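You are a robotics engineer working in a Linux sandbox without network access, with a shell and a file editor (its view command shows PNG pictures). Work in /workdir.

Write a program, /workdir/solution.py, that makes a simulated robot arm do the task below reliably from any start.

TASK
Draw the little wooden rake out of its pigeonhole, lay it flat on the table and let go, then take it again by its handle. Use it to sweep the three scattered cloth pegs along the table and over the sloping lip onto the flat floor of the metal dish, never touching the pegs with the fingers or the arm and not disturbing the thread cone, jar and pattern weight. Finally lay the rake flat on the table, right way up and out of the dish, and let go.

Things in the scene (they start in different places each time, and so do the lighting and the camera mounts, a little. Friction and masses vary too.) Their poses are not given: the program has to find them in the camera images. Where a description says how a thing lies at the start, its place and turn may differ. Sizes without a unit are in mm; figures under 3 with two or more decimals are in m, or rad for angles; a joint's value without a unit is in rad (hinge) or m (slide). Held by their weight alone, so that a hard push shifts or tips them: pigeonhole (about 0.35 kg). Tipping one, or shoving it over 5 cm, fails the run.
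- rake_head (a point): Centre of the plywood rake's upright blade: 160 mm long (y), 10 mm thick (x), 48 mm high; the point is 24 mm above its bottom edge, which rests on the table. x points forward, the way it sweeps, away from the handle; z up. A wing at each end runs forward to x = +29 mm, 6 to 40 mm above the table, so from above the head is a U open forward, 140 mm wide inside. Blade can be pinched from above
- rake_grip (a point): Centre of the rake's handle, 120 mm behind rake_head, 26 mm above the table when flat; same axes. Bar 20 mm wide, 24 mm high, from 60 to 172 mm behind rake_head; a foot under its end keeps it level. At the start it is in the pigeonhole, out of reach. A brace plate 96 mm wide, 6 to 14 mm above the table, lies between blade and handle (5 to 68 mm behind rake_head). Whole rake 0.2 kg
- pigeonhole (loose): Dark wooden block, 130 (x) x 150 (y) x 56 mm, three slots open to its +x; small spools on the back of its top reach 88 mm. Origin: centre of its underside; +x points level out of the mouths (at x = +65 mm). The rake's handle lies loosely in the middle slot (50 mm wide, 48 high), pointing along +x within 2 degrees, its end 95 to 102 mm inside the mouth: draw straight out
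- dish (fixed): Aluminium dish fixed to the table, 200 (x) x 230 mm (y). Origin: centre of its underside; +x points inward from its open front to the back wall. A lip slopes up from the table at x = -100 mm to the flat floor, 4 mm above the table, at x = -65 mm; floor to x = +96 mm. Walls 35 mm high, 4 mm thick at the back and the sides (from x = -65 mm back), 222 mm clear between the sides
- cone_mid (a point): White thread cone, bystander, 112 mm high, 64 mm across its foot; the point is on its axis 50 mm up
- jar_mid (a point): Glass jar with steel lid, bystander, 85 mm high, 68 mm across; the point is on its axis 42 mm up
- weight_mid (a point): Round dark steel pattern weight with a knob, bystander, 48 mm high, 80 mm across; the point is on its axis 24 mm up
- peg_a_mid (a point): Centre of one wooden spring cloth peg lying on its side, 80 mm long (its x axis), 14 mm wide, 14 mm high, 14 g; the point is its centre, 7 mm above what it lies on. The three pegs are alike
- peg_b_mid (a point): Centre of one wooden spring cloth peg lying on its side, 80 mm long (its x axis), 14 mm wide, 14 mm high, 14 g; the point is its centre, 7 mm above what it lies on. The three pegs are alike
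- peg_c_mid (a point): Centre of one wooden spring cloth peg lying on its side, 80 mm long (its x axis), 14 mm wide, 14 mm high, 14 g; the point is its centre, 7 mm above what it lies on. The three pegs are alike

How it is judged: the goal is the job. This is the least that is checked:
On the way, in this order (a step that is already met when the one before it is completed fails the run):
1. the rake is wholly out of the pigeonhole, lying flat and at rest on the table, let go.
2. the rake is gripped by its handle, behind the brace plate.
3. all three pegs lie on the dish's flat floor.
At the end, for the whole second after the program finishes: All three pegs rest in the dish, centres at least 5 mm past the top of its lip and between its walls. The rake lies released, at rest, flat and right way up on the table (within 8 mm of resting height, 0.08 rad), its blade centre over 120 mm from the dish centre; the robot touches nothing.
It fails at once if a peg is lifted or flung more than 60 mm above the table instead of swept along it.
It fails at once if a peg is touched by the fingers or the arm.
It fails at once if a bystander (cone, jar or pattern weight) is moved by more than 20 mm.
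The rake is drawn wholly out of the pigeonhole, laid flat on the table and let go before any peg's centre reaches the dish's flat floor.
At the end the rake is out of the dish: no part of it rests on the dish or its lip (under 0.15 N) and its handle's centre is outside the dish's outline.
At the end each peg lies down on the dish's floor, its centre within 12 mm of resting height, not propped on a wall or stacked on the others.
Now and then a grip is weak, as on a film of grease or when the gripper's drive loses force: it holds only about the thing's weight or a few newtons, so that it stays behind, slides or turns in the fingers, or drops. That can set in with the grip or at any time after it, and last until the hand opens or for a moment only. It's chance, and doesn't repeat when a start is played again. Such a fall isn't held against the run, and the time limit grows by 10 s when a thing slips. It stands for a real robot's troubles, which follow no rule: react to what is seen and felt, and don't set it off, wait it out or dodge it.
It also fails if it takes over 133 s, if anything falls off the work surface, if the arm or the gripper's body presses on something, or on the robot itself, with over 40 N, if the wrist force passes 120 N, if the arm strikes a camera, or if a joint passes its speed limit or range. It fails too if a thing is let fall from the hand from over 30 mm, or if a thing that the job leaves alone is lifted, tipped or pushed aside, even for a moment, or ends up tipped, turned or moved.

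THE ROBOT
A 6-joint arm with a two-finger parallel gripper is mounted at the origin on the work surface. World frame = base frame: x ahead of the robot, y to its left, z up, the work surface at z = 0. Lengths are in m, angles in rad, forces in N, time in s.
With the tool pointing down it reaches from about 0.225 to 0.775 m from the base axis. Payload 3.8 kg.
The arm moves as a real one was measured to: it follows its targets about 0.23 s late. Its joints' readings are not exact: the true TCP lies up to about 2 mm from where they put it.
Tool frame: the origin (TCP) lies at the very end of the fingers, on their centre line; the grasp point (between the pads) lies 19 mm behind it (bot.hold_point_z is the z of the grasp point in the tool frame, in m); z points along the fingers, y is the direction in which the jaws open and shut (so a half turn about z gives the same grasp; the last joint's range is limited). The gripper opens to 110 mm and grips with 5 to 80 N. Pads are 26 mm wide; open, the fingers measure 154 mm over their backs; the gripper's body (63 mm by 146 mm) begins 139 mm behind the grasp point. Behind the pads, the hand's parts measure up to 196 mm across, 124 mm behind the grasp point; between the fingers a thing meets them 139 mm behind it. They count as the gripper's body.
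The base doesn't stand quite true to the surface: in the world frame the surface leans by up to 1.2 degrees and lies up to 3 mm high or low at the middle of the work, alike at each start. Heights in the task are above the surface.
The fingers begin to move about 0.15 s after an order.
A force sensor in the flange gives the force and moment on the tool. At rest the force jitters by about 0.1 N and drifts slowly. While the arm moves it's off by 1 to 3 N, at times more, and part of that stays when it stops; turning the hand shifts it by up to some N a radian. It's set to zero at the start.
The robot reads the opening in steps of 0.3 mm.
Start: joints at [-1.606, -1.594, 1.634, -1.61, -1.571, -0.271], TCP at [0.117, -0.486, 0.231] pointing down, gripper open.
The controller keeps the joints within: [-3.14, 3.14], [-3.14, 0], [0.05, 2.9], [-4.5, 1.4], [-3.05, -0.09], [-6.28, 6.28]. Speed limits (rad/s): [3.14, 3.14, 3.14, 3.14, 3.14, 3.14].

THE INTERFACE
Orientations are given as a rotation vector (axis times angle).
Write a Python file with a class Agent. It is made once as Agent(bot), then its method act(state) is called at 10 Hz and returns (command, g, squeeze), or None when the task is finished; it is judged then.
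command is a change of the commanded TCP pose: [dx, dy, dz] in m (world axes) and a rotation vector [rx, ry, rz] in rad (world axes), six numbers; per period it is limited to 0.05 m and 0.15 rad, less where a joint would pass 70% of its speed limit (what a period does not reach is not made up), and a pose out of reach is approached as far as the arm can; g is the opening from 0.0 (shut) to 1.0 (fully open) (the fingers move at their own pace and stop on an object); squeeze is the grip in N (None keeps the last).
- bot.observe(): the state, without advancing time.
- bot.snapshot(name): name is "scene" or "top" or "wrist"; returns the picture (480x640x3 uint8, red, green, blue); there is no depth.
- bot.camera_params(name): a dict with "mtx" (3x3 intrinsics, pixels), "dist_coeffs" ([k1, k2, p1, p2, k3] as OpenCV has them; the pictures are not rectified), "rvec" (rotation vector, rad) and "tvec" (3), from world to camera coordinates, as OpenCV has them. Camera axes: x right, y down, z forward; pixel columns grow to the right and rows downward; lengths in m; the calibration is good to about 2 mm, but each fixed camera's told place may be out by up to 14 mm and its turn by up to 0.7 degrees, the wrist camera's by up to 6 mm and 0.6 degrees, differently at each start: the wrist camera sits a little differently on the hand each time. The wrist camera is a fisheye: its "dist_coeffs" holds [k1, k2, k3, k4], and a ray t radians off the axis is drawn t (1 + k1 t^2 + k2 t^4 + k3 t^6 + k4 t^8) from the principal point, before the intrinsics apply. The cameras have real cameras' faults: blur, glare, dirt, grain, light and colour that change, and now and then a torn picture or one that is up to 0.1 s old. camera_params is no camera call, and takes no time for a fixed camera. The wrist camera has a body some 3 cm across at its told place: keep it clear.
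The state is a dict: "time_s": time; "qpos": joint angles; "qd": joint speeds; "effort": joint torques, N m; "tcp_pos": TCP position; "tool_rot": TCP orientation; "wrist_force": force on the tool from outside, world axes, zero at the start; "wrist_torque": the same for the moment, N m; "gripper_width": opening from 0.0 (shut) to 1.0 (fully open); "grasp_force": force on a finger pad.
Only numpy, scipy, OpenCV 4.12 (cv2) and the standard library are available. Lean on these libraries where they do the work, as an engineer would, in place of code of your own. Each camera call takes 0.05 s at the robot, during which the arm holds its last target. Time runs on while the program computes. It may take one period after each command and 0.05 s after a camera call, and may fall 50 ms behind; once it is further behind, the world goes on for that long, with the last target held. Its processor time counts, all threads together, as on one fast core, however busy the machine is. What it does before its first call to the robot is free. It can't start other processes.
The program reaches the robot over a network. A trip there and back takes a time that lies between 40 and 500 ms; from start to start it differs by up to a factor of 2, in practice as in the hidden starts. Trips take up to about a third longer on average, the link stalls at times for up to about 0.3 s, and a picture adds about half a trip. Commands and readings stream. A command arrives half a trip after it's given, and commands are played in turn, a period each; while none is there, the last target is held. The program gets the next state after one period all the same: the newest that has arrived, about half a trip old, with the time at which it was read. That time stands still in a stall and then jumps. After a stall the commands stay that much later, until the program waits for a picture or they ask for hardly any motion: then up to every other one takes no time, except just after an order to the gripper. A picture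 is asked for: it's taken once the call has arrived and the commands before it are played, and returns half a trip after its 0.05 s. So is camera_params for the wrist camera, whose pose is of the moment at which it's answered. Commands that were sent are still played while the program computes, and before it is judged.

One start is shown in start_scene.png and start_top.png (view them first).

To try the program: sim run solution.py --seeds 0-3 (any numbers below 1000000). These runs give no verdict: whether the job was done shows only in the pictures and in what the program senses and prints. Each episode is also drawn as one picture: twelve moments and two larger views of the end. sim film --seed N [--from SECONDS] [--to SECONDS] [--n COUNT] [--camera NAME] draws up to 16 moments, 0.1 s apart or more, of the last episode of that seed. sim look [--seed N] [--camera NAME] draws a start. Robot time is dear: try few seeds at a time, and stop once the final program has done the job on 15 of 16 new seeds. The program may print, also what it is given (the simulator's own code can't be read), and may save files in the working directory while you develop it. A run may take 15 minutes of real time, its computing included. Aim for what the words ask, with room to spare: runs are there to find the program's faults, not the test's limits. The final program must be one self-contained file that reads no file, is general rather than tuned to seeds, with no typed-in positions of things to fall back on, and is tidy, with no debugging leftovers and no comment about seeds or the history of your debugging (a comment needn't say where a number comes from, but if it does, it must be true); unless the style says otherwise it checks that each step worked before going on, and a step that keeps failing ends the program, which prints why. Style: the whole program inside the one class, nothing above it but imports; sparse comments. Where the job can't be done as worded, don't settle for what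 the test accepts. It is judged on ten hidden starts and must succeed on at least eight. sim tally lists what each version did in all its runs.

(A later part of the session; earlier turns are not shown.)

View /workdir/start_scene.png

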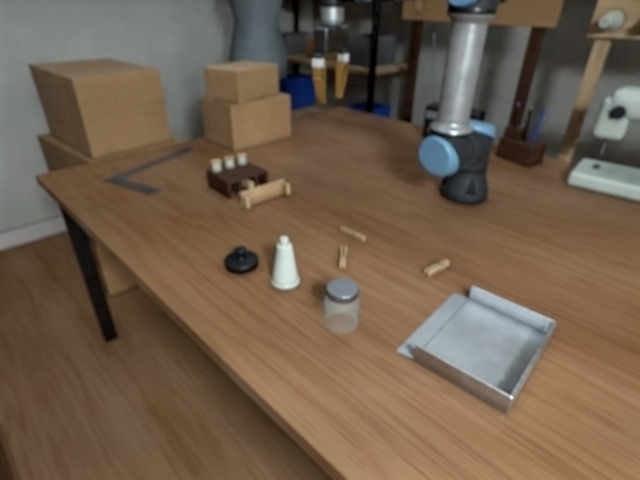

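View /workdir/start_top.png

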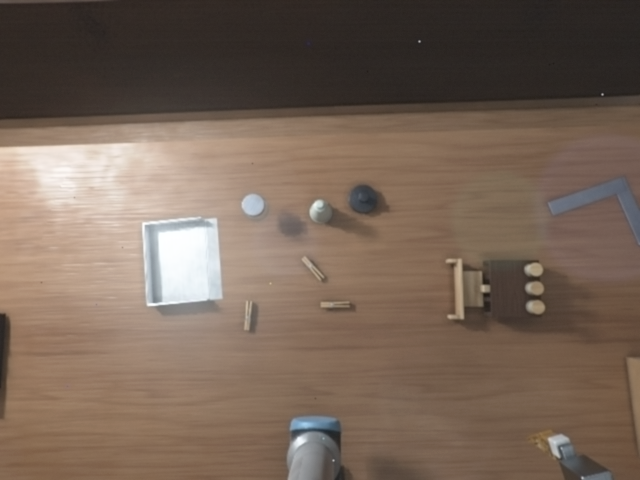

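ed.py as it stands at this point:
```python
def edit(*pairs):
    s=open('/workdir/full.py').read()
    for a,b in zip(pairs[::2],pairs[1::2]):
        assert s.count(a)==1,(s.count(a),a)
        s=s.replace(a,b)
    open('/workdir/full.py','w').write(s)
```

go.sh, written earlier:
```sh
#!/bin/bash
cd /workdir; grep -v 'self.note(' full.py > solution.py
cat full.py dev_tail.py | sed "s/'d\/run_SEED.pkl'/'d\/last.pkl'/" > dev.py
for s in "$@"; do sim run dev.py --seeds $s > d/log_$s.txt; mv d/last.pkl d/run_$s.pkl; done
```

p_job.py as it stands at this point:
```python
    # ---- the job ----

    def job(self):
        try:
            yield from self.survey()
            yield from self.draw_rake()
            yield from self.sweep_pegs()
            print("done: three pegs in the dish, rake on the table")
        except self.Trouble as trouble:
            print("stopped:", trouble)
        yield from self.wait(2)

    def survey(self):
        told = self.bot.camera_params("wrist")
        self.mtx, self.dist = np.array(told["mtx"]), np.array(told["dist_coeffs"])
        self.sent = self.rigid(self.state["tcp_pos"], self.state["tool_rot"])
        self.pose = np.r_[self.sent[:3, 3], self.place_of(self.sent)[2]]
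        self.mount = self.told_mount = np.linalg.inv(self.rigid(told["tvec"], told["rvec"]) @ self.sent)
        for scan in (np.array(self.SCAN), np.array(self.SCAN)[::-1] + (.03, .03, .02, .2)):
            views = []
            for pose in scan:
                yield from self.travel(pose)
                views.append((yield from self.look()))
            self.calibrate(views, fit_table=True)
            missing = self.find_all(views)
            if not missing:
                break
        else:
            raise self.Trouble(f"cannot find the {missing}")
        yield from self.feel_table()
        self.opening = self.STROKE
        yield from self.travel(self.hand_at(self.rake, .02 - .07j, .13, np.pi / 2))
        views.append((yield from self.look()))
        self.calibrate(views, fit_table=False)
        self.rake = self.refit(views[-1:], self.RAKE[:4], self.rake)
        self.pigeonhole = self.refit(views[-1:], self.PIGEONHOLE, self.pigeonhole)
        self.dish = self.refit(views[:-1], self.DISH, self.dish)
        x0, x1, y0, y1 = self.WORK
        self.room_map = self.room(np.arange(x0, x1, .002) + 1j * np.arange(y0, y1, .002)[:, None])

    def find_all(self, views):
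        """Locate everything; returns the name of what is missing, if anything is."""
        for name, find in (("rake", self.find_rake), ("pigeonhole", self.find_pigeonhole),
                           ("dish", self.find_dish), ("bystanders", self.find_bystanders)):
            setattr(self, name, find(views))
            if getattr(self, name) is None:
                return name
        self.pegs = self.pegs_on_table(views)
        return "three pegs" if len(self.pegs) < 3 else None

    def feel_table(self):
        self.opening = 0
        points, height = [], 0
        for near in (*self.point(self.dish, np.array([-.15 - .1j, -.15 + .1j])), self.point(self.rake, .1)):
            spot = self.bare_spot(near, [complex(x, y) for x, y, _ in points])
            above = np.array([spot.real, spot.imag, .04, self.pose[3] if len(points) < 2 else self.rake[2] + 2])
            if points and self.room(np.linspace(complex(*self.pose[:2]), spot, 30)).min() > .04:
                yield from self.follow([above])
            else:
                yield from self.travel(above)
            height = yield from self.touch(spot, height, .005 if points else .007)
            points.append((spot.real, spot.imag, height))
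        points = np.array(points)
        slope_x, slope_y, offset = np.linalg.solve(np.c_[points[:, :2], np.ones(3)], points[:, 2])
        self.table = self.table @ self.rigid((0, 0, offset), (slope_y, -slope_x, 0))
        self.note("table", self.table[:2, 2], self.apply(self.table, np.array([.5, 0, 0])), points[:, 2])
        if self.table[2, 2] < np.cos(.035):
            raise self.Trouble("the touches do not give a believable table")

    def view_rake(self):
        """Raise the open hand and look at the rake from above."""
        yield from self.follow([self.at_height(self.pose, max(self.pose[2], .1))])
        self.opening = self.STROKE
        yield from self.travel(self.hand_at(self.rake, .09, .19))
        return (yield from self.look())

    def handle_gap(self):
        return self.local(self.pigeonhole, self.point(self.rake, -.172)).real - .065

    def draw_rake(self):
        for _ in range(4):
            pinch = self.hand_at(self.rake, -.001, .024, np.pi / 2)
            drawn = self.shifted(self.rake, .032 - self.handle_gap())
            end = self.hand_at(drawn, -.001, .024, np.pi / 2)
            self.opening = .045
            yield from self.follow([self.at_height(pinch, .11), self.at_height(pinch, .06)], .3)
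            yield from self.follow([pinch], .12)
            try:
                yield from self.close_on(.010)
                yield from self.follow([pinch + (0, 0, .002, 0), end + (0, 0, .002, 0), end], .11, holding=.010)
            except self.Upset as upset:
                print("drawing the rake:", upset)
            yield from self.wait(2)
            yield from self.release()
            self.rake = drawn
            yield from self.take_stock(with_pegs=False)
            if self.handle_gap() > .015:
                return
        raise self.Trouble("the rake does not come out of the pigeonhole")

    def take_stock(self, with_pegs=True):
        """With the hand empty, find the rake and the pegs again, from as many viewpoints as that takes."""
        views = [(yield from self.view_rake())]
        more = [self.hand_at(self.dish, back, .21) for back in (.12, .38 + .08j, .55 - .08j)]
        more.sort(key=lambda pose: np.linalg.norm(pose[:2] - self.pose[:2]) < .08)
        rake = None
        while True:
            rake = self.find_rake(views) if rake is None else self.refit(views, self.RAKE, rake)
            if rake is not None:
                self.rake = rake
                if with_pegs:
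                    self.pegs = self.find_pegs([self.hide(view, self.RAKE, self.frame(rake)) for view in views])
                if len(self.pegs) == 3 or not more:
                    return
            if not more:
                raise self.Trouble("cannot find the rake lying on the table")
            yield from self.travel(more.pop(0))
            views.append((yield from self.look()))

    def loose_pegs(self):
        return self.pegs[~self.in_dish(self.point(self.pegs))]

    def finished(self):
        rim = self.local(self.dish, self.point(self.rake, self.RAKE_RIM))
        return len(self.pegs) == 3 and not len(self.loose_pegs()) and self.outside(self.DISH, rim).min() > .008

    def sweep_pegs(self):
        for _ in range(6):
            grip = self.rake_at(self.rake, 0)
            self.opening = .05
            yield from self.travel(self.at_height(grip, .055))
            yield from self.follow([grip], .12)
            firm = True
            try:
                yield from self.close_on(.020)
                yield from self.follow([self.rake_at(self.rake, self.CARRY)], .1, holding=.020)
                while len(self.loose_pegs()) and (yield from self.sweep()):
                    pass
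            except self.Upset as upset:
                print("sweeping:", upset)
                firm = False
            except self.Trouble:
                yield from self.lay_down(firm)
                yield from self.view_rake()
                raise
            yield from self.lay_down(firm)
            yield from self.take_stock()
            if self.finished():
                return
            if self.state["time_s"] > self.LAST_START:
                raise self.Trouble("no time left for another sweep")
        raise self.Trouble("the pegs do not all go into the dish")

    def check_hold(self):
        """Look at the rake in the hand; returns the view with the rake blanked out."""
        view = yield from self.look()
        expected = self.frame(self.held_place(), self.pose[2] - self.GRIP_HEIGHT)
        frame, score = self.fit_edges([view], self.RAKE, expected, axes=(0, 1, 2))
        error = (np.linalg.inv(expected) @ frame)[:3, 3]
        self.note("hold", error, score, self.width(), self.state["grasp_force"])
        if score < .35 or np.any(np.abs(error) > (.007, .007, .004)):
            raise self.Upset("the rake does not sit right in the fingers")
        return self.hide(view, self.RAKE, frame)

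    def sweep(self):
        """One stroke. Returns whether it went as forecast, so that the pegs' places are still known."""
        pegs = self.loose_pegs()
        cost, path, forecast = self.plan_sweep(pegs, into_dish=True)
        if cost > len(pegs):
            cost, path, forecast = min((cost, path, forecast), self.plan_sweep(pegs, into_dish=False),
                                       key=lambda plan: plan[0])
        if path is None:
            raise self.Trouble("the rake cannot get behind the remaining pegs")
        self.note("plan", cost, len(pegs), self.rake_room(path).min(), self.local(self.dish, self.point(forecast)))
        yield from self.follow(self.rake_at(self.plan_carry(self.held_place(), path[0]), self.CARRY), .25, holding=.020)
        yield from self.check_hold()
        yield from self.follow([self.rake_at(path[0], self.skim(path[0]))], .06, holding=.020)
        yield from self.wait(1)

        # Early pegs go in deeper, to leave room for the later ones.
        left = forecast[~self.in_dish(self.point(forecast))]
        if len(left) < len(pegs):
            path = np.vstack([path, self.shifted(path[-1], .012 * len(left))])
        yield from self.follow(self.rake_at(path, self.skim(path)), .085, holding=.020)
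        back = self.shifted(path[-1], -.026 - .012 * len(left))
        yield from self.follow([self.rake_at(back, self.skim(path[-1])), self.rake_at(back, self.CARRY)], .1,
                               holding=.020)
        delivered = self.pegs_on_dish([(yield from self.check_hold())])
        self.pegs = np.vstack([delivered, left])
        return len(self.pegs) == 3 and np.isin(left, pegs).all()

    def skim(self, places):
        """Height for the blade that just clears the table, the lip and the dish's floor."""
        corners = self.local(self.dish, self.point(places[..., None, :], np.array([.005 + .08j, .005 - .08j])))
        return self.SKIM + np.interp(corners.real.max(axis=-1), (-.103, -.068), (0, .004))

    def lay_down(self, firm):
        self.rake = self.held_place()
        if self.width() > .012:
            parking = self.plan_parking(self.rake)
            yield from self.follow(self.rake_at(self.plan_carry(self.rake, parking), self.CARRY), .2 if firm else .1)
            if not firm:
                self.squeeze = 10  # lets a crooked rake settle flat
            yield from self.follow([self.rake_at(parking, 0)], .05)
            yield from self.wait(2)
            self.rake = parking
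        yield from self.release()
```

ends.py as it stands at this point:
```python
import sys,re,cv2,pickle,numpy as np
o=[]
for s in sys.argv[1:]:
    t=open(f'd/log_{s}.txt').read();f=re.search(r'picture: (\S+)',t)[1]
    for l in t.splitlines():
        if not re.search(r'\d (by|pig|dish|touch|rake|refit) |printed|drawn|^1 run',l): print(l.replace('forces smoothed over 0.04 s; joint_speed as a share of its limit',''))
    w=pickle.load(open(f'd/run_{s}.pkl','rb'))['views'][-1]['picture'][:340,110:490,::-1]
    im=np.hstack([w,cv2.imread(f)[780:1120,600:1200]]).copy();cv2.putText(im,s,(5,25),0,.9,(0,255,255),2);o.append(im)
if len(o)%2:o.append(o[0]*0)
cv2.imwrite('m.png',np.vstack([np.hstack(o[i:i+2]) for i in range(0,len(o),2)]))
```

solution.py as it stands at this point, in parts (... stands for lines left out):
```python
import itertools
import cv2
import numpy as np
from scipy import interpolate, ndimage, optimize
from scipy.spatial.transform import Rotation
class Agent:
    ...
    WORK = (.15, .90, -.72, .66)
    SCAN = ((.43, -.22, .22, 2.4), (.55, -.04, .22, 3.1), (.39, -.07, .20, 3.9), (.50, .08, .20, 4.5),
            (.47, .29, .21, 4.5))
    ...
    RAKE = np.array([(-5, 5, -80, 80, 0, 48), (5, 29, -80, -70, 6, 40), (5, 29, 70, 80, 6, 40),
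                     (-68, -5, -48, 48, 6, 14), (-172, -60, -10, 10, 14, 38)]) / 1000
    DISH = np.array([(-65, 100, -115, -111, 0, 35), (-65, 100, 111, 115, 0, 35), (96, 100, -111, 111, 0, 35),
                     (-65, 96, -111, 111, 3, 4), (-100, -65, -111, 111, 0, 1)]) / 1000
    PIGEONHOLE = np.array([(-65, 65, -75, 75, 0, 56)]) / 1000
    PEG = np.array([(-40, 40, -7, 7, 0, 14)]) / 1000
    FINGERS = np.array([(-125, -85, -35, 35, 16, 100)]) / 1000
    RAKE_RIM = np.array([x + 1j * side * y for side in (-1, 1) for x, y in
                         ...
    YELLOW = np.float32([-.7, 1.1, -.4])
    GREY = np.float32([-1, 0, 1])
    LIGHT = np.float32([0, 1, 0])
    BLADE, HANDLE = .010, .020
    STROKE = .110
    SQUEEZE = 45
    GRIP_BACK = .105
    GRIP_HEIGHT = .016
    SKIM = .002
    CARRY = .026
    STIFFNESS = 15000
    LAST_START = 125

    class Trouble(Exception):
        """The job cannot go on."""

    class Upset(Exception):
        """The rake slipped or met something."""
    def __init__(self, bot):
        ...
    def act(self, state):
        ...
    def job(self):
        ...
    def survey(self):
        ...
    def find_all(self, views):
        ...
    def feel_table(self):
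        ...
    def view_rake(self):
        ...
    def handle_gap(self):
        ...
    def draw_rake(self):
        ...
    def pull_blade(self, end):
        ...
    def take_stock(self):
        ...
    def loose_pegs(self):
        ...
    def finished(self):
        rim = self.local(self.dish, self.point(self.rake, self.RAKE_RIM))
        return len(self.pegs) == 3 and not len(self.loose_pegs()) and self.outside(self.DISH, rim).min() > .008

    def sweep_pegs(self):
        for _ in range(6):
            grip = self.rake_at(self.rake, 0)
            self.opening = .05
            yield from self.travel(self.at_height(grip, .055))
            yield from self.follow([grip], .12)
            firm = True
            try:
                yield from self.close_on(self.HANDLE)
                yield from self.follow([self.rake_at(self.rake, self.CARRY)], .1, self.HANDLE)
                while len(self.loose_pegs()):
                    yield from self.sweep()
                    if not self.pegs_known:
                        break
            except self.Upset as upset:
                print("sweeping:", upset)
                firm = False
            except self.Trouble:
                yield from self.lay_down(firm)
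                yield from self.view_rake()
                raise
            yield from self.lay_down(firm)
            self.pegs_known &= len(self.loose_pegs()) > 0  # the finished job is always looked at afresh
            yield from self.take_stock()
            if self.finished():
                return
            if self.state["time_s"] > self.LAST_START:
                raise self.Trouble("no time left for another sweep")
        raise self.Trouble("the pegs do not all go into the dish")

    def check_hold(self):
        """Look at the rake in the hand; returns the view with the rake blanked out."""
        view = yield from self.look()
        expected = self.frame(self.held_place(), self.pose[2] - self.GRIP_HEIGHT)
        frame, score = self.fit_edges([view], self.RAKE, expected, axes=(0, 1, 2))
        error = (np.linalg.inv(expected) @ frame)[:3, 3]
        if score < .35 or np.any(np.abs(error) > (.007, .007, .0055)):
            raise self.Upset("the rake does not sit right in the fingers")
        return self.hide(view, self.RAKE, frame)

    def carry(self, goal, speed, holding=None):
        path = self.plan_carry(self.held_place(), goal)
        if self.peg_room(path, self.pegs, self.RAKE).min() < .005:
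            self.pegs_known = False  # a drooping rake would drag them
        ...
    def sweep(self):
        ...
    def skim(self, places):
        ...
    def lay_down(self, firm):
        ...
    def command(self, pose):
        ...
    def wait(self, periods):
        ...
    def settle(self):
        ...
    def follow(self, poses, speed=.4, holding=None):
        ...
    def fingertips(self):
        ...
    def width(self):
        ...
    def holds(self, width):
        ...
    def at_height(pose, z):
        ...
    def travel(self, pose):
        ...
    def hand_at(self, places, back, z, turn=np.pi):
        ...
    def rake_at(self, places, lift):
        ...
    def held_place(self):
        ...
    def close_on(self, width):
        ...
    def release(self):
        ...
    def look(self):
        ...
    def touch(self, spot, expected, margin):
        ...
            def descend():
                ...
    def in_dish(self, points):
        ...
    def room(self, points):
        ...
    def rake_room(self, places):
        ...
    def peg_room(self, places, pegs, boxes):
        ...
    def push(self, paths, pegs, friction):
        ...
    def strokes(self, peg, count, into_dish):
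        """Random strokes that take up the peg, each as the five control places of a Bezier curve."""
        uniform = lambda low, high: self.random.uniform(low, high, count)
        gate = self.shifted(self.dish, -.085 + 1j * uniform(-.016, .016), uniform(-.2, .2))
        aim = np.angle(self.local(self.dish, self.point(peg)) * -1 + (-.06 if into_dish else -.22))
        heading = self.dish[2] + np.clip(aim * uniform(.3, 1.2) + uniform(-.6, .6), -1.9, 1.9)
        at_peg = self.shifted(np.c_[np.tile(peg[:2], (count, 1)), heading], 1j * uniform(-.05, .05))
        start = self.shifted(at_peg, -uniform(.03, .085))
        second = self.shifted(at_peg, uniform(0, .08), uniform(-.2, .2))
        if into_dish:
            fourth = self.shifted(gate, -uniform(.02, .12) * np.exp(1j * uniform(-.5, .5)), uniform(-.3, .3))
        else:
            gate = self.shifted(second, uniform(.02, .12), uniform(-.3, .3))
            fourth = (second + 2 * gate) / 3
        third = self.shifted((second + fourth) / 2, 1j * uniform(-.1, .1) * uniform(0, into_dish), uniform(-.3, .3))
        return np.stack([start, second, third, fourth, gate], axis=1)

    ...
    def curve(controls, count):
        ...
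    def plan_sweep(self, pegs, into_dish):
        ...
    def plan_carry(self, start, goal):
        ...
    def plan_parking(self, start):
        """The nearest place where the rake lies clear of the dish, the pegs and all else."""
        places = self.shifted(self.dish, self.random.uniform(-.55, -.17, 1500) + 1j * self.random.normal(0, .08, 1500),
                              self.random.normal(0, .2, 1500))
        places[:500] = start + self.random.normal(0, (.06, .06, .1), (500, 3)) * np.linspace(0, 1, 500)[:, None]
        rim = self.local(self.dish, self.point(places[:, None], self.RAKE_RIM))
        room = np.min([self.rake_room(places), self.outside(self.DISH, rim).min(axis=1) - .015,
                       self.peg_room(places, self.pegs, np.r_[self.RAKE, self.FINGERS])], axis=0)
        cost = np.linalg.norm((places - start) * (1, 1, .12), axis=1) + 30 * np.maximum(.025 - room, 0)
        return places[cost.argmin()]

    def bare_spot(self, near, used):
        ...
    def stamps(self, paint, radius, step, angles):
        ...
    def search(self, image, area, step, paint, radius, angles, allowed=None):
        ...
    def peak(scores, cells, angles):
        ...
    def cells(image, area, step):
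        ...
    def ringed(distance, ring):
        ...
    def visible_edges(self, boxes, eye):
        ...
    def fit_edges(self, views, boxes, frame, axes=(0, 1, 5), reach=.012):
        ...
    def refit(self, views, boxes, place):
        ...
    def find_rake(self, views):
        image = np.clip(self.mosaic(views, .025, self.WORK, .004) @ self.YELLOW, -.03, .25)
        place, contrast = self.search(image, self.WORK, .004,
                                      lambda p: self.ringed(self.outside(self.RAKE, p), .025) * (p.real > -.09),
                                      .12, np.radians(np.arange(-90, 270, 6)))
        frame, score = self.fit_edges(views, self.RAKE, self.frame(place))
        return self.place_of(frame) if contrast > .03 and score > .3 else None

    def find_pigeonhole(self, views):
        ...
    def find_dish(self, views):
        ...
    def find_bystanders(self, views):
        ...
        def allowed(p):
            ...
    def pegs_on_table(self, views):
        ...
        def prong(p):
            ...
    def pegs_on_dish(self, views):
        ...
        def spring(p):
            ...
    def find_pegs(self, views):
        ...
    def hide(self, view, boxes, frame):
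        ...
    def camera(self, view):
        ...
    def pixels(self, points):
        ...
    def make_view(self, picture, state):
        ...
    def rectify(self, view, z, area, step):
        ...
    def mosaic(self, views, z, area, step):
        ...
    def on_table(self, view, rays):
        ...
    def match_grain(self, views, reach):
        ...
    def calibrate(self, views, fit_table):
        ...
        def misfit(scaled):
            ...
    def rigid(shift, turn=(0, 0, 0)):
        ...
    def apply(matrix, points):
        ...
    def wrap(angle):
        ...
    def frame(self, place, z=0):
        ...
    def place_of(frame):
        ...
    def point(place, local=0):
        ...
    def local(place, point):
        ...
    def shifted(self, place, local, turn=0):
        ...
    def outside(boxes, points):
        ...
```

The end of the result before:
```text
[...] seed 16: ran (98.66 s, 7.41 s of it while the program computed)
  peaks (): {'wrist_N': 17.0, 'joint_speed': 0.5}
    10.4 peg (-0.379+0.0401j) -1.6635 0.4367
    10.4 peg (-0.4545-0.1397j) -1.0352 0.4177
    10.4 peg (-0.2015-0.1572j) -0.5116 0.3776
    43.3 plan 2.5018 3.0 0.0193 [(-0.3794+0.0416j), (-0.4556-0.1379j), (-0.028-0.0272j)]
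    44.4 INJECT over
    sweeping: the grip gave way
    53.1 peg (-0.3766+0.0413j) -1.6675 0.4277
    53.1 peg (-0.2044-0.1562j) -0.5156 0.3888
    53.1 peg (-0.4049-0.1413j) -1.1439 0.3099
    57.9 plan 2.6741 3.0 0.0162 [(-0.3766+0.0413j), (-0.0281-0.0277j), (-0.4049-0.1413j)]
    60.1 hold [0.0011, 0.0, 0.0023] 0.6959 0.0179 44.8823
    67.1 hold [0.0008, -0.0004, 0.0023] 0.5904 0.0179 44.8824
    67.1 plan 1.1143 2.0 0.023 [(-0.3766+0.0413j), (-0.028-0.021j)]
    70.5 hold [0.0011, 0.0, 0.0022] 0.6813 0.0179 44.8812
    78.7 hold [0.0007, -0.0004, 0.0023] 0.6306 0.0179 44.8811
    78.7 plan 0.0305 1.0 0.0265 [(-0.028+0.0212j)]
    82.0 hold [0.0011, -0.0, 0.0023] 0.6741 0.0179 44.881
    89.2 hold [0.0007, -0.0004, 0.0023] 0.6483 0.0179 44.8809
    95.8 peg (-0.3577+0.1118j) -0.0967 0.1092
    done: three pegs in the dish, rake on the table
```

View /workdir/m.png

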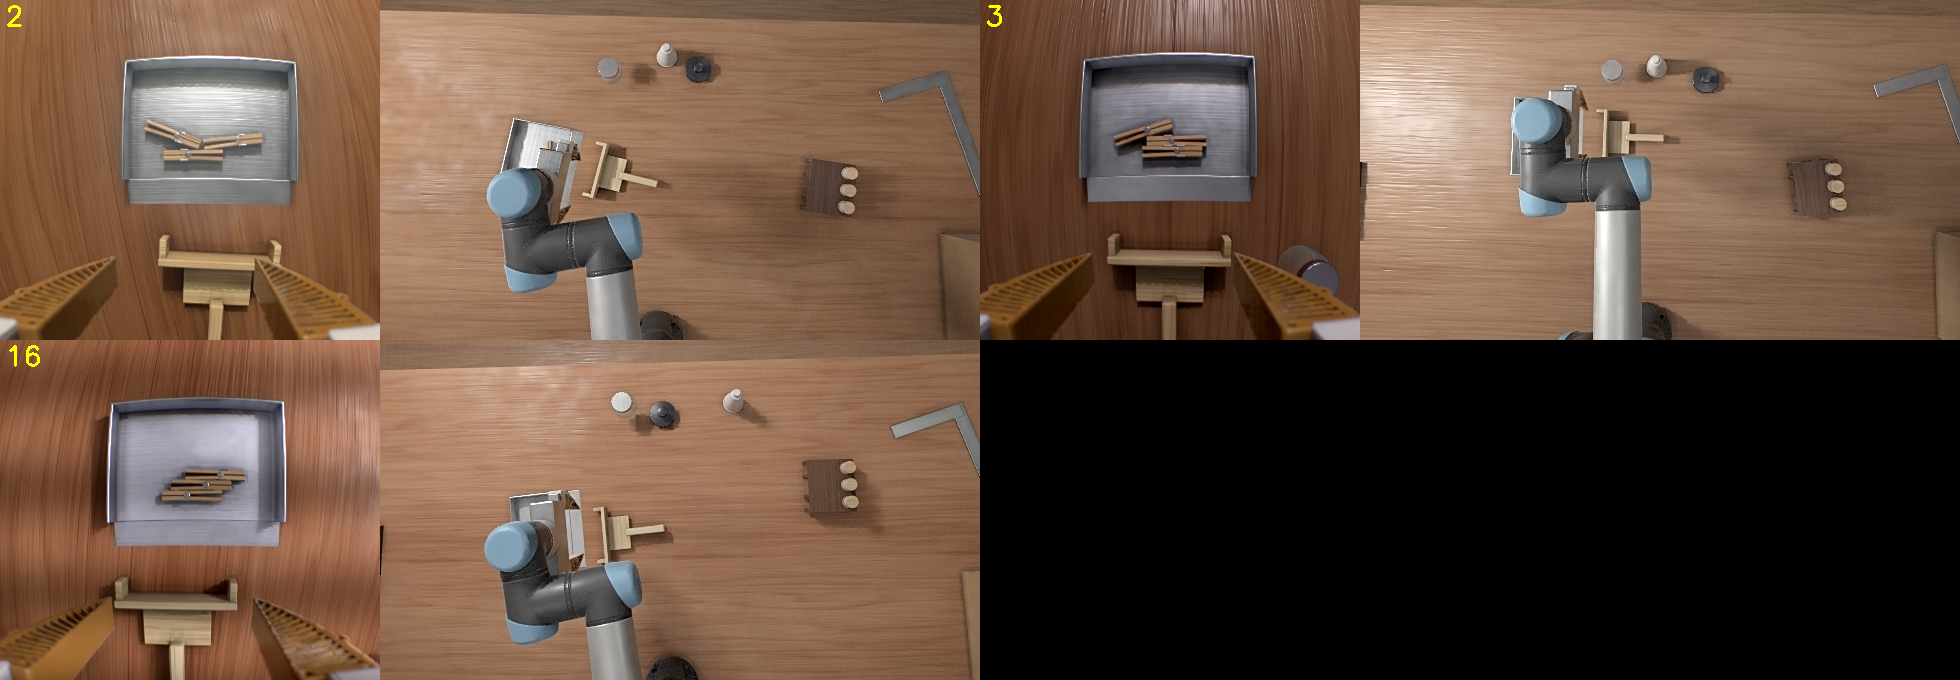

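```bash
cd /workdir; python3 - <<'E'
from ed import edit
s=open('full.py').read()
edit('''                while len(self.loose_pegs()):
                    yield from self.sweep()
                    if not self.pegs_known:
                        break
''','''                for _ in self.loose_pegs():
                    yield from self.sweep()
                    if not self.pegs_known or not len(self.loose_pegs()):
                        break
''',
'''            self.pegs_known &= len(self.loose_pegs()) > 0  # the finished job is always looked at afresh
''','''            if self.finished() and self.state["time_s"] > self.LAST_LOOK:
                yield from self.follow([self.at_height(self.pose, .1)])
                return
            self.pegs_known &= len(self.loose_pegs()) > 0  # count the full dish once more
''',
'''            if self.state["time_s"] > self.LAST_START:
                raise self.Trouble("no time left for another sweep")
''','','LAST_START = 125','LAST_LOOK = 122',
'return len(self.pegs) == 3 and not len(self.loose','return self.pegs_known and not len(self.loose',
s[s.index("        view = yield from self.look()\n        expected"):s.index("    def carry")],
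'''        expected = self.frame(self.held_place(), self.pose[2] - self.GRIP_HEIGHT)
        for _ in range(2):
            view = yield from self.look()
            frame, score = self.fit_edges([view], self.RAKE, expected, axes=(0, 1, 2))
            error = (np.linalg.inv(expected) @ frame)[:3, 3]
            self.note("hold", error, score, self.width(), self.state["grasp_force"])
            if score > .4 and np.all(np.abs(error) < (.007, .007, .006)):
                return self.hide(view, self.RAKE, frame)
        raise self.Upset("the rake does not sit right in the fingers")

''',
'''        return places[cost.argmin()]
''','''        if len(self.pegs) < 3:  # a missing peg may be under the rake
            cost += np.abs(self.point(places) - self.point(start)) < .15
        return places[cost.argmin()]
''',
'contrast > .03 and score > .3 else','contrast > .03 and score > .38 else',
'''        self.note("table", self.table[:2, 2]''','''        self.note("table", self.table[:2, 2]''',
'''        aim = np.angle(self.local(self.dish, self.point(peg)) * -1 + (-.06 if into_dish else -.22))''',
'''        aim = np.angle((-.06 if into_dish else -.22) - self.local(self.dish, self.point(peg)))''')
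E
./go.sh; wc -l solution.py; awk 'length>120' solution.py; python3 -m pyflakes solution.py 2>&1 | head; sed -n 1,400p solution.py
```

```text
914 solution.py
        yield from self.follow([self.rake_at(back, lift) for lift in (self.skim(path[-1]), self.CARRY)], .1, self.HANDLE)
            return (np.abs(p - .007) < .003) - 1. * (self.outside(self.PEG / 2, p - .007) < 0) * (np.abs(p - .007) > .006)
import itertools

import cv2
import numpy as np
from scipy import interpolate, ndimage, optimize
from scipy.spatial.transform import Rotation


class Agent:
    """Draws the rake out, takes it by the handle and sweeps the pegs into the dish.

    Plans are made in the table's own frame. A place is (x, y, heading), a hand pose (x, y, z, yaw).
    """

    WORK = (.15, .90, -.72, .66)
    SCAN = ((.43, -.22, .22, 2.4), (.55, -.04, .22, 3.1), (.39, -.07, .20, 3.9), (.50, .08, .20, 4.5),
            (.47, .29, .21, 4.5))

    # Boxes: x from, x to, y from, y to, z from, z to.
    RAKE = np.array([(-5, 5, -80, 80, 0, 48), (5, 29, -80, -70, 6, 40), (5, 29, 70, 80, 6, 40),
                     (-68, -5, -48, 48, 6, 14), (-172, -60, -10, 10, 14, 38)]) / 1000
    DISH = np.array([(-65, 100, -115, -111, 0, 35), (-65, 100, 111, 115, 0, 35), (96, 100, -111, 111, 0, 35),
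                     (-65, 96, -111, 111, 3, 4), (-100, -65, -111, 111, 0, 1)]) / 1000
    PIGEONHOLE = np.array([(-65, 65, -75, 75, 0, 56)]) / 1000
    PEG = np.array([(-40, 40, -7, 7, 0, 14)]) / 1000
    FINGERS = np.array([(-125, -85, -35, 35, 16, 100)]) / 1000
    RAKE_RIM = np.array([x + 1j * side * y for side in (-1, 1) for x, y in
                         ((29, 80), (12, 80), (-5, 80), (29, 60), (20, 36), (20, 12), (-10, 60), (-38, 48), (-68, 48),
                          (-95, 40), (-120, 40), (-145, 15), (-172, 10))]) / 1000

    # Weights on log red, green and blue.
    YELLOW = np.float32([-.7, 1.1, -.4])
    GREY = np.float32([-1, 0, 1])
    LIGHT = np.float32([0, 1, 0])

    BLADE, HANDLE = .010, .020
    STROKE = .110
    SQUEEZE = 45
    GRIP_BACK = .105
    GRIP_HEIGHT = .016
    SKIM = .002
    CARRY = .026
    STIFFNESS = 15000
    LAST_LOOK = 122

    class Trouble(Exception):
        """The job cannot go on."""

    class Upset(Exception):
        """The rake slipped or met something."""

    def __init__(self, bot):
        cv2.setNumThreads(1)
        self.bot = bot
        self.random = np.random.default_rng(0)
        self.table = np.eye(4)
        self.opening, self.squeeze = self.STROKE, self.SQUEEZE
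        self.steps = self.job()

    def act(self, state):
        self.state = state
        return next(self.steps, None)

    # ---- the job ----

    def job(self):
        try:
            yield from self.survey()
            yield from self.draw_rake()
            yield from self.sweep_pegs()
            print("done: three pegs in the dish, rake on the table")
        except self.Trouble as trouble:
            print("stopped:", trouble)
        yield from self.wait(2)

    def survey(self):
        told = self.bot.camera_params("wrist")
        self.mtx, self.dist = np.array(told["mtx"]), np.array(told["dist_coeffs"])
        self.sent = self.rigid(self.state["tcp_pos"], self.state["tool_rot"])
        self.pose = np.r_[self.sent[:3, 3], self.place_of(self.sent)[2]]
        self.mount = self.told_mount = np.linalg.inv(self.rigid(told["tvec"], told["rvec"]) @ self.sent)
        for scan in (np.array(self.SCAN), np.array(self.SCAN)[::-1] + (-.03, .05, .02, .3)):
            views = []
            for pose in scan:
                yield from self.travel(pose)
                views.append((yield from self.look()))
            self.calibrate(views, fit_table=True)
            missing = self.find_all(views)
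            if not missing:
                break
        else:
            raise self.Trouble(f"cannot find the {missing}")
        yield from self.feel_table()
        self.opening = self.STROKE
        yield from self.travel(self.hand_at(self.rake, .02 - .07j, .13, np.pi / 2))
        views.append((yield from self.look()))
        self.calibrate(views, fit_table=False)
        self.rake = self.refit(views[-1:], self.RAKE[:4], self.rake)
        self.pigeonhole = self.refit(views[-1:], self.PIGEONHOLE, self.pigeonhole)
        self.dish = self.refit(views[:-1], self.DISH, self.dish)
        x0, x1, y0, y1 = self.WORK
        self.room_map = self.room(np.arange(x0, x1, .002) + 1j * np.arange(y0, y1, .002)[:, None])

    def find_all(self, views):
        """Locate everything; returns the name of what is missing, if anything is."""
        for name, find in (("rake", self.find_rake), ("pigeonhole", self.find_pigeonhole),
                           ("dish", self.find_dish), ("bystanders", self.find_bystanders)):
            setattr(self, name, find(views))
            if getattr(self, name) is None:
                return name
        self.pegs = self.pegs_on_table(views)
        self.pegs_known = len(self.pegs) == 3
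        return None if self.pegs_known else "three pegs"

    def feel_table(self):
        self.opening = 0
        points, height = [], 0
        for near in (*self.point(self.dish, np.array([-.15 - .1j, -.15 + .1j])), self.point(self.rake, .1)):
            spot = self.bare_spot(near, [complex(x, y) for x, y, _ in points])
            above = np.array([spot.real, spot.imag, .04, self.pose[3] if len(points) < 2 else self.rake[2] + 2])
            if points and self.room(np.linspace(complex(*self.pose[:2]), spot, 30)).min() > .04:
                yield from self.follow([above])
            else:
                yield from self.travel(above)
            height = yield from self.touch(spot, height, .005 if points else .007)
            points.append((spot.real, spot.imag, height))
        points = np.array(points)
        slope_x, slope_y, offset = np.linalg.solve(np.c_[points[:, :2], np.ones(3)], points[:, 2])
        self.table = self.table @ self.rigid((0, 0, offset), (slope_y, -slope_x, 0))
        if self.table[2, 2] < np.cos(.035):
            raise self.Trouble("the touches do not give a believable table")

    def view_rake(self):
        """Raise the open hand and look at the rake from above."""
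        yield from self.follow([self.at_height(self.pose, max(self.pose[2], .1))])
        self.opening = self.STROKE
        yield from self.travel(self.hand_at(self.rake, .09, .19))
        return (yield from self.look())

    def handle_gap(self):
        return self.local(self.pigeonhole, self.point(self.rake, -.172)).real - .065

    def draw_rake(self):
        for _ in range(4):
            pinch = self.hand_at(self.rake, -.001, .024, np.pi / 2)
            end = self.hand_at(self.rake, self.handle_gap() - .033, .024, np.pi / 2)
            self.opening = .045
            yield from self.follow([self.at_height(pinch, .11), self.at_height(pinch, .06)], .3)
            yield from self.follow([pinch], .12)
            for _ in range(3):
                if not (yield from self.pull_blade(end)):
                    break
            self.rake[:2] = self.pose[:2]
            yield from self.take_stock()
            if self.handle_gap() > .015:
                return
        raise self.Trouble("the rake does not come out of the pigeonhole")

    def pull_blade(self, end):
        """Pinch, pull and let go. Returns whether it stopped short with the blade still between the fingers."""
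        stopped_short = False
        try:
            yield from self.close_on(self.BLADE)
            raised = [self.at_height(pose, end[2] + .002) for pose in (self.pose, end)]
            yield from self.follow(raised + [end], .11, holding=self.BLADE)
        except self.Upset as upset:
            print("drawing the rake:", upset)
            stopped_short = abs(self.width() - self.BLADE) < .005
        yield from self.release()
        return stopped_short

    def take_stock(self):
        """With the hand empty, find the rake again, and the pegs too unless their places are known."""
        views = [(yield from self.view_rake())]
        unseen = self.pegs[:0] if self.pegs_known else self.pegs
        spare = list(np.linspace(self.dish, (self.dish + self.pigeonhole) / 2, 3))
        while True:
            ahead = self.local(self.held_place(), self.point(unseen))
            unseen = unseen[(np.abs(ahead.real) > .085) | (np.abs(ahead.imag) > .15)]
            rake = None if len(unseen) else self.find_rake(views)
            if rake is not None:
                self.rake = rake
                if not self.pegs_known:
                    self.pegs = self.find_pegs([self.hide(view, self.RAKE, self.frame(rake)) for view in views])
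                    self.pegs_known = len(self.pegs) == 3
                if self.pegs_known or not spare:
                    return
            if not len(unseen) and not spare:
                raise self.Trouble("cannot find the rake lying on the table")
            target = min(unseen, key=lambda peg: np.hypot(*(peg[:2] - self.pose[:2]))) if len(unseen) else spare.pop(0)
            yield from self.travel(self.hand_at(np.r_[target[:2], self.dish[2]], self.GRIP_BACK, .19))
            views.append((yield from self.look()))

    def loose_pegs(self):
        return self.pegs[~self.in_dish(self.point(self.pegs))]

    def finished(self):
        rim = self.local(self.dish, self.point(self.rake, self.RAKE_RIM))
        return self.pegs_known and not len(self.loose_pegs()) and self.outside(self.DISH, rim).min() > .008

    def sweep_pegs(self):
        for _ in range(6):
            grip = self.rake_at(self.rake, 0)
            self.opening = .05
            yield from self.travel(self.at_height(grip, .055))
            yield from self.follow([grip], .12)
            firm = True
            try:
                yield from self.close_on(self.HANDLE)
                yield from self.follow([self.rake_at(self.rake, self.CARRY)], .1, self.HANDLE)
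                for _ in self.loose_pegs():
                    yield from self.sweep()
                    if not self.pegs_known or not len(self.loose_pegs()):
                        break
            except self.Upset as upset:
                print("sweeping:", upset)
                firm = False
            except self.Trouble:
                yield from self.lay_down(firm)
                yield from self.view_rake()
                raise
            yield from self.lay_down(firm)
            if self.finished() and self.state["time_s"] > self.LAST_LOOK:
                yield from self.follow([self.at_height(self.pose, .1)])
                return
            self.pegs_known &= len(self.loose_pegs()) > 0  # count the full dish once more
            yield from self.take_stock()
            if self.finished():
                return
        raise self.Trouble("the pegs do not all go into the dish")

    def check_hold(self):
        """Look at the rake in the hand; returns the view with the rake blanked out."""
        expected = self.frame(self.held_place(), self.pose[2] - self.GRIP_HEIGHT)
        for _ in range(2):
            view = yield from self.look()
            frame, score = self.fit_edges([view], self.RAKE, expected, axes=(0, 1, 2))
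            error = (np.linalg.inv(expected) @ frame)[:3, 3]
            if score > .4 and np.all(np.abs(error) < (.007, .007, .006)):
                return self.hide(view, self.RAKE, frame)
        raise self.Upset("the rake does not sit right in the fingers")

    def carry(self, goal, speed, holding=None):
        path = self.plan_carry(self.held_place(), goal)
        if self.peg_room(path, self.pegs, self.RAKE).min() < .005:
            self.pegs_known = False  # a drooping rake would drag them
        yield from self.follow(self.rake_at(path, self.CARRY), speed, holding)

    def sweep(self):
        """One stroke. The pegs' places stay known only if it went as forecast."""
        pegs = self.loose_pegs()
        plans = [self.plan_sweep(pegs, into_dish=True)]
        if plans[0][0] > len(pegs):
            plans += [self.plan_sweep(pegs, into_dish) for into_dish in (True, False)]
        cost, path, forecast = min(plans, key=lambda plan: plan[0])
        if cost > 30:
            raise self.Trouble("the rake cannot get safely behind the remaining pegs")
        yield from self.carry(path[0], .25, self.HANDLE)
        yield from self.check_hold()
        yield from self.follow([self.rake_at(path[0], self.skim(path[0]))], .06, self.HANDLE)
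        yield from self.wait(2)

        # Early pegs go in deeper, to leave room for the later ones.
        left = forecast[-1][~self.in_dish(self.point(forecast[-1]))]
        stroke = np.vstack([path, self.shifted(path[-1], .012 * len(left) * (len(left) < len(pegs)))])
        self.pegs_known = False
        try:
            yield from self.follow(self.rake_at(stroke, self.skim(stroke)), .085, self.HANDLE)
        finally:
            step = np.linalg.norm(self.rake_at(path, 0) - self.furthest, axis=1).argmin()
            self.pegs = np.vstack([self.pegs[self.in_dish(self.point(self.pegs))], forecast[step]])
        back = self.shifted(path[-1], -.026)
        yield from self.follow([self.rake_at(back, lift) for lift in (self.skim(path[-1]), self.CARRY)], .1, self.HANDLE)
        delivered = self.pegs_on_dish([(yield from self.check_hold())])[:3 - len(left)]
        if len(delivered) + len(left) == 3:
            self.pegs = np.vstack([delivered, left])
            self.pegs_known = np.abs(left[:, None] - pegs).max(axis=2).min(axis=1).max(initial=0) < .002

    def skim(self, places):
        """Height for the blade that just clears the table, the lip and the dish's floor."""
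        corners = self.local(self.dish, self.point(places[..., None, :], np.array([.005 + .08j, .005 - .08j])))
        return self.SKIM + np.interp(corners.real.max(axis=-1), (-.103, -.068), (0, .004))

    def lay_down(self, firm):
        self.rake = self.held_place()
        if self.width() > .012:
            parking = self.plan_parking(self.rake)
            if np.abs(self.rake_at(parking, 0) - self.rake_at(self.rake, 0)).max() > .002:
                yield from self.carry(parking, .2 if firm else .1)
            if not firm:
                self.squeeze = 10  # lets a crooked rake settle flat
            yield from self.follow([self.rake_at(parking, 0)], .05)
            self.rake = parking
        yield from self.release()

    # ---- moving ----

    def command(self, pose):
        target = self.table @ self.rigid(pose[:3], (0, 0, pose[3])) @ np.diag([1, -1, -1, 1])
        turn = Rotation.from_matrix(target[:3, :3] @ self.sent[:3, :3].T).as_rotvec()
        change = np.r_[target[:3, 3] - self.sent[:3, 3], turn]
        self.pose, self.sent = np.array(pose, float), target
        return change, self.opening / self.STROKE, self.squeeze

    def wait(self, periods):
        for _ in range(periods):
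            yield self.command(self.pose)

    def settle(self):
        """Wait until the lagging arm has come to rest."""
        yield from self.wait(4)
        for _ in range(12):
            if np.linalg.norm(self.state["tcp_pos"] - self.sent[:3, 3]) < .001 and np.abs(self.state["qd"]).max() < .02:
                return
            yield from self.wait(1)

    def follow(self, poses, speed=.4, holding=None):
        """Move through the poses. With `holding`, the width of the held part, a slip or a jam ends the move."""
        poses = np.vstack([self.pose, poses])
        lengths = np.r_[0, np.cumsum(np.linalg.norm(np.diff(poses, axis=0) * (1, 1, 1, .26), axis=1) + 1e-9)]
        for count in itertools.count(2):
            strides = np.minimum(.011 * np.minimum(np.arange(count) + .7, np.arange(count)[::-1] + .4), speed / 10)
            if strides.sum() >= lengths[-1]:
                break
        track = interpolate.make_interp_spline(lengths, poses, k=1)(np.cumsum(strides) * lengths[-1] / strides.sum())
        calm = self.state["wrist_force"]
        for k, pose in enumerate(track):
            yield self.command(pose)
            self.furthest = pose
            jammed = np.linalg.norm(self.state["wrist_force"] - calm) > 25
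            if holding and (jammed or not self.holds(holding)):
                reached = np.linalg.norm(track[:k + 1, :3] - self.fingertips(), axis=1).argmin()
                yield from self.follow(track[max(reached - 3, 0):k + 1][::-1], .4 if jammed else speed)
                raise self.Upset("the rake met something" if jammed else "the grip gave way")

    def fingertips(self):
        return self.apply(np.linalg.inv(self.table), self.state["tcp_pos"])

    def width(self):
        return self.state["gripper_width"] * self.STROKE

    def holds(self, width):
        return -.007 < self.width() - width < .003 and self.state["grasp_force"] > self.squeeze / 3

    @staticmethod
    def at_height(pose, z):
        return np.array([pose[0], pose[1], z, pose[3]])

    def travel(self, pose):
        """Move the empty hand by a way that is above everything on the table."""
        yield from self.follow([self.at_height(p, max(p[2], .13)) for p in (self.pose, pose)] + [pose])

    def hand_at(self, places, back, z, turn=np.pi):
        """Hand poses `back` behind rake places. With the default turn the camera is over the rake's head."""
        point = self.point(places, -back)
        yaw = self.dish[2] + self.wrap(places[..., 2] - self.dish[2]) + turn
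        return np.stack(np.broadcast_arrays(point.real, point.imag, z, yaw), axis=-1)

    def rake_at(self, places, lift):
        return self.hand_at(places, self.GRIP_BACK, self.GRIP_HEIGHT + lift)

    def held_place(self):
        return self.shifted(self.pose[[0, 1, 3]] - (0, 0, np.pi), self.GRIP_BACK)

    def close_on(self, width):
        yield from self.settle()
        self.opening, self.squeeze = 0, self.SQUEEZE
        for _ in range(25):
            yield from self.wait(1)
            if self.holds(width):
                yield from self.wait(1)
                return
        raise self.Upset("the fingers did not close on the rake")

    def release(self):
        yield from self.settle()
        self.opening, self.squeeze = .05, self.SQUEEZE
        for _ in range(30):
            yield from self.wait(1)
            if self.width() > .035:
                return
        raise self.Trouble("the fingers do not open")

    def look(self):
        yield from self.wait(5)
        for _ in range(3):
            picture, self.state = self.bot.snapshot("wrist"), self.bot.observe()
            if np.abs(self.state["qd"]).max() < .02:
                break
            yield from self.wait(2)
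        view = self.make_view(picture, self.state)
        if not np.allclose(view["tool"], self.sent, atol=.004):
            self.sent = view["tool"]
        return view

    def touch(self, spot, expected, margin):
        """The height of the table at the spot, felt with the shut fingers."""
        start = np.array([spot.real, spot.imag, expected + margin, self.pose[3]])
        for _ in range(2):
            yield from self.follow([start], .15)
```

```bash
cd /workdir; python3 - <<'E'
from ed import edit
edit('''        self.opening = self.STROKE
        yield from self.travel(self.hand_at(self.rake, .02 - .07j, .13, np.pi / 2))
''','''        yield from self.travel(self.hand_at(self.rake, .02 - .07j, .14, np.pi / 2))
        self.opening = self.STROKE
''',
'''        self.opening = self.STROKE
        yield from self.travel(self.hand_at(self.rake, .09, .19))
''','''        yield from self.travel(self.hand_at(self.rake, .09, .19))
        self.opening = self.STROKE
''','max(p[2], .13)','max(p[2], .14)',
'    WORK = (','    # The area that is searched, and the hand poses from which the wrist camera covers it.\n    WORK = (',
'''        yield from self.follow([self.rake_at(back, lift) for lift in (self.skim(path[-1]), self.CARRY)], .1, self.HANDLE)
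''','''        yield from self.follow(self.rake_at(back, np.array([self.skim(path[-1]), self.CARRY])), .1, self.HANDLE)
''',
'''            return (np.abs(p - .007) < .003) - 1. * (self.outside(self.PEG / 2, p - .007) < 0) * (np.abs(p - .007) > .006)
''','''            p = p - .007
            return (np.abs(p) < .003) - 1. * (self.outside(self.PEG / 2, p) < 0) * (np.abs(p) > .006)
''',
'    STIFFNESS = 15000\n','    STIFFNESS = 15000  # N/m, fingertips on the table\n',
'    LAST_LOOK = 122\n','    LAST_LOOK = 122  # s; after this the closing recount is skipped\n')
E
./go.sh
cat > fin.py <<'E'
import sys,re,cv2,subprocess,numpy as np
t=subprocess.run(['sim','run','solution.py','--seeds',sys.argv[1]],capture_output=True,text=True).stdout
print(t.replace('forces smoothed over 0.04 s; joint_speed as a share of its limit',''));o=[]
for s,f in re.findall(r'seed (\d+) drawn, picture: (\S+)',t):
    im=cv2.imread(f)
    g=subprocess.run(['sim','film','--seed',s,'--n','2','--camera','top'],capture_output=True,text=True).stdout
    F=cv2.imread(re.search(r'(/workdir\S+png)',g)[1]);w=F.shape[1]//2
    a,b=[cv2.resize(x,(600,450)) for x in (F[:,:w],F[:,w:])]
    r=np.hstack([im[725:1045,150:450],b[100:420,50:560],np.clip(cv2.absdiff(a,b)*3.,0,255).astype('u1')[100:420,50:560]]).copy();cv2.putText(r,s,(5,25),0,.9,(0,255,255),2);o.append(r)
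print(g,F.shape);cv2.imwrite('m.png',cv2.resize(np.vstack(o),None,fx=1.4,fy=1.4,interpolation=cv2.INTER_CUBIC))
E
python3 fin.py 1000-1003
```

View /workdir/m.png

```text
seed 1000: ran (78.19 s, 6.78 s of it while the program computed)
  peaks (): {'wrist_N': 15.65, 'joint_speed': 0.47}
  printed:
    done: three pegs in the dish, rake on the table
seed 1001: ran (74.38 s, 5.94 s of it while the program computed)
  peaks (): {'wrist_N': 17.2, 'joint_speed': 0.46}
  printed:
    done: three pegs in the dish, rake on the table
seed 1002: ran (87.78 s, 6.91 s of it while the program computed)
  peaks (): {'wrist_N': 18.57, 'joint_speed': 0.47}
  printed:
    done: three pegs in the dish, rake on the table
seed 1003: ran (75.28 s, 5.52 s of it while the program computed)
  peaks (): {'wrist_N': 17.66, 'joint_speed': 0.46}
  printed:
    done: three pegs in the dish, rake on the table
seed 1000 drawn, picture: /workdir/pics/film_29_1000.png
seed 1001 drawn, picture: /workdir/pics/film_29_1001.png
seed 1002 drawn, picture: /workdir/pics/film_29_1002.png
seed 1003 drawn, picture: /workdir/pics/film_29_1003.png
4 run

picture: /workdir/pics/part_3_1003.png
 (450, 1200, 3)
```

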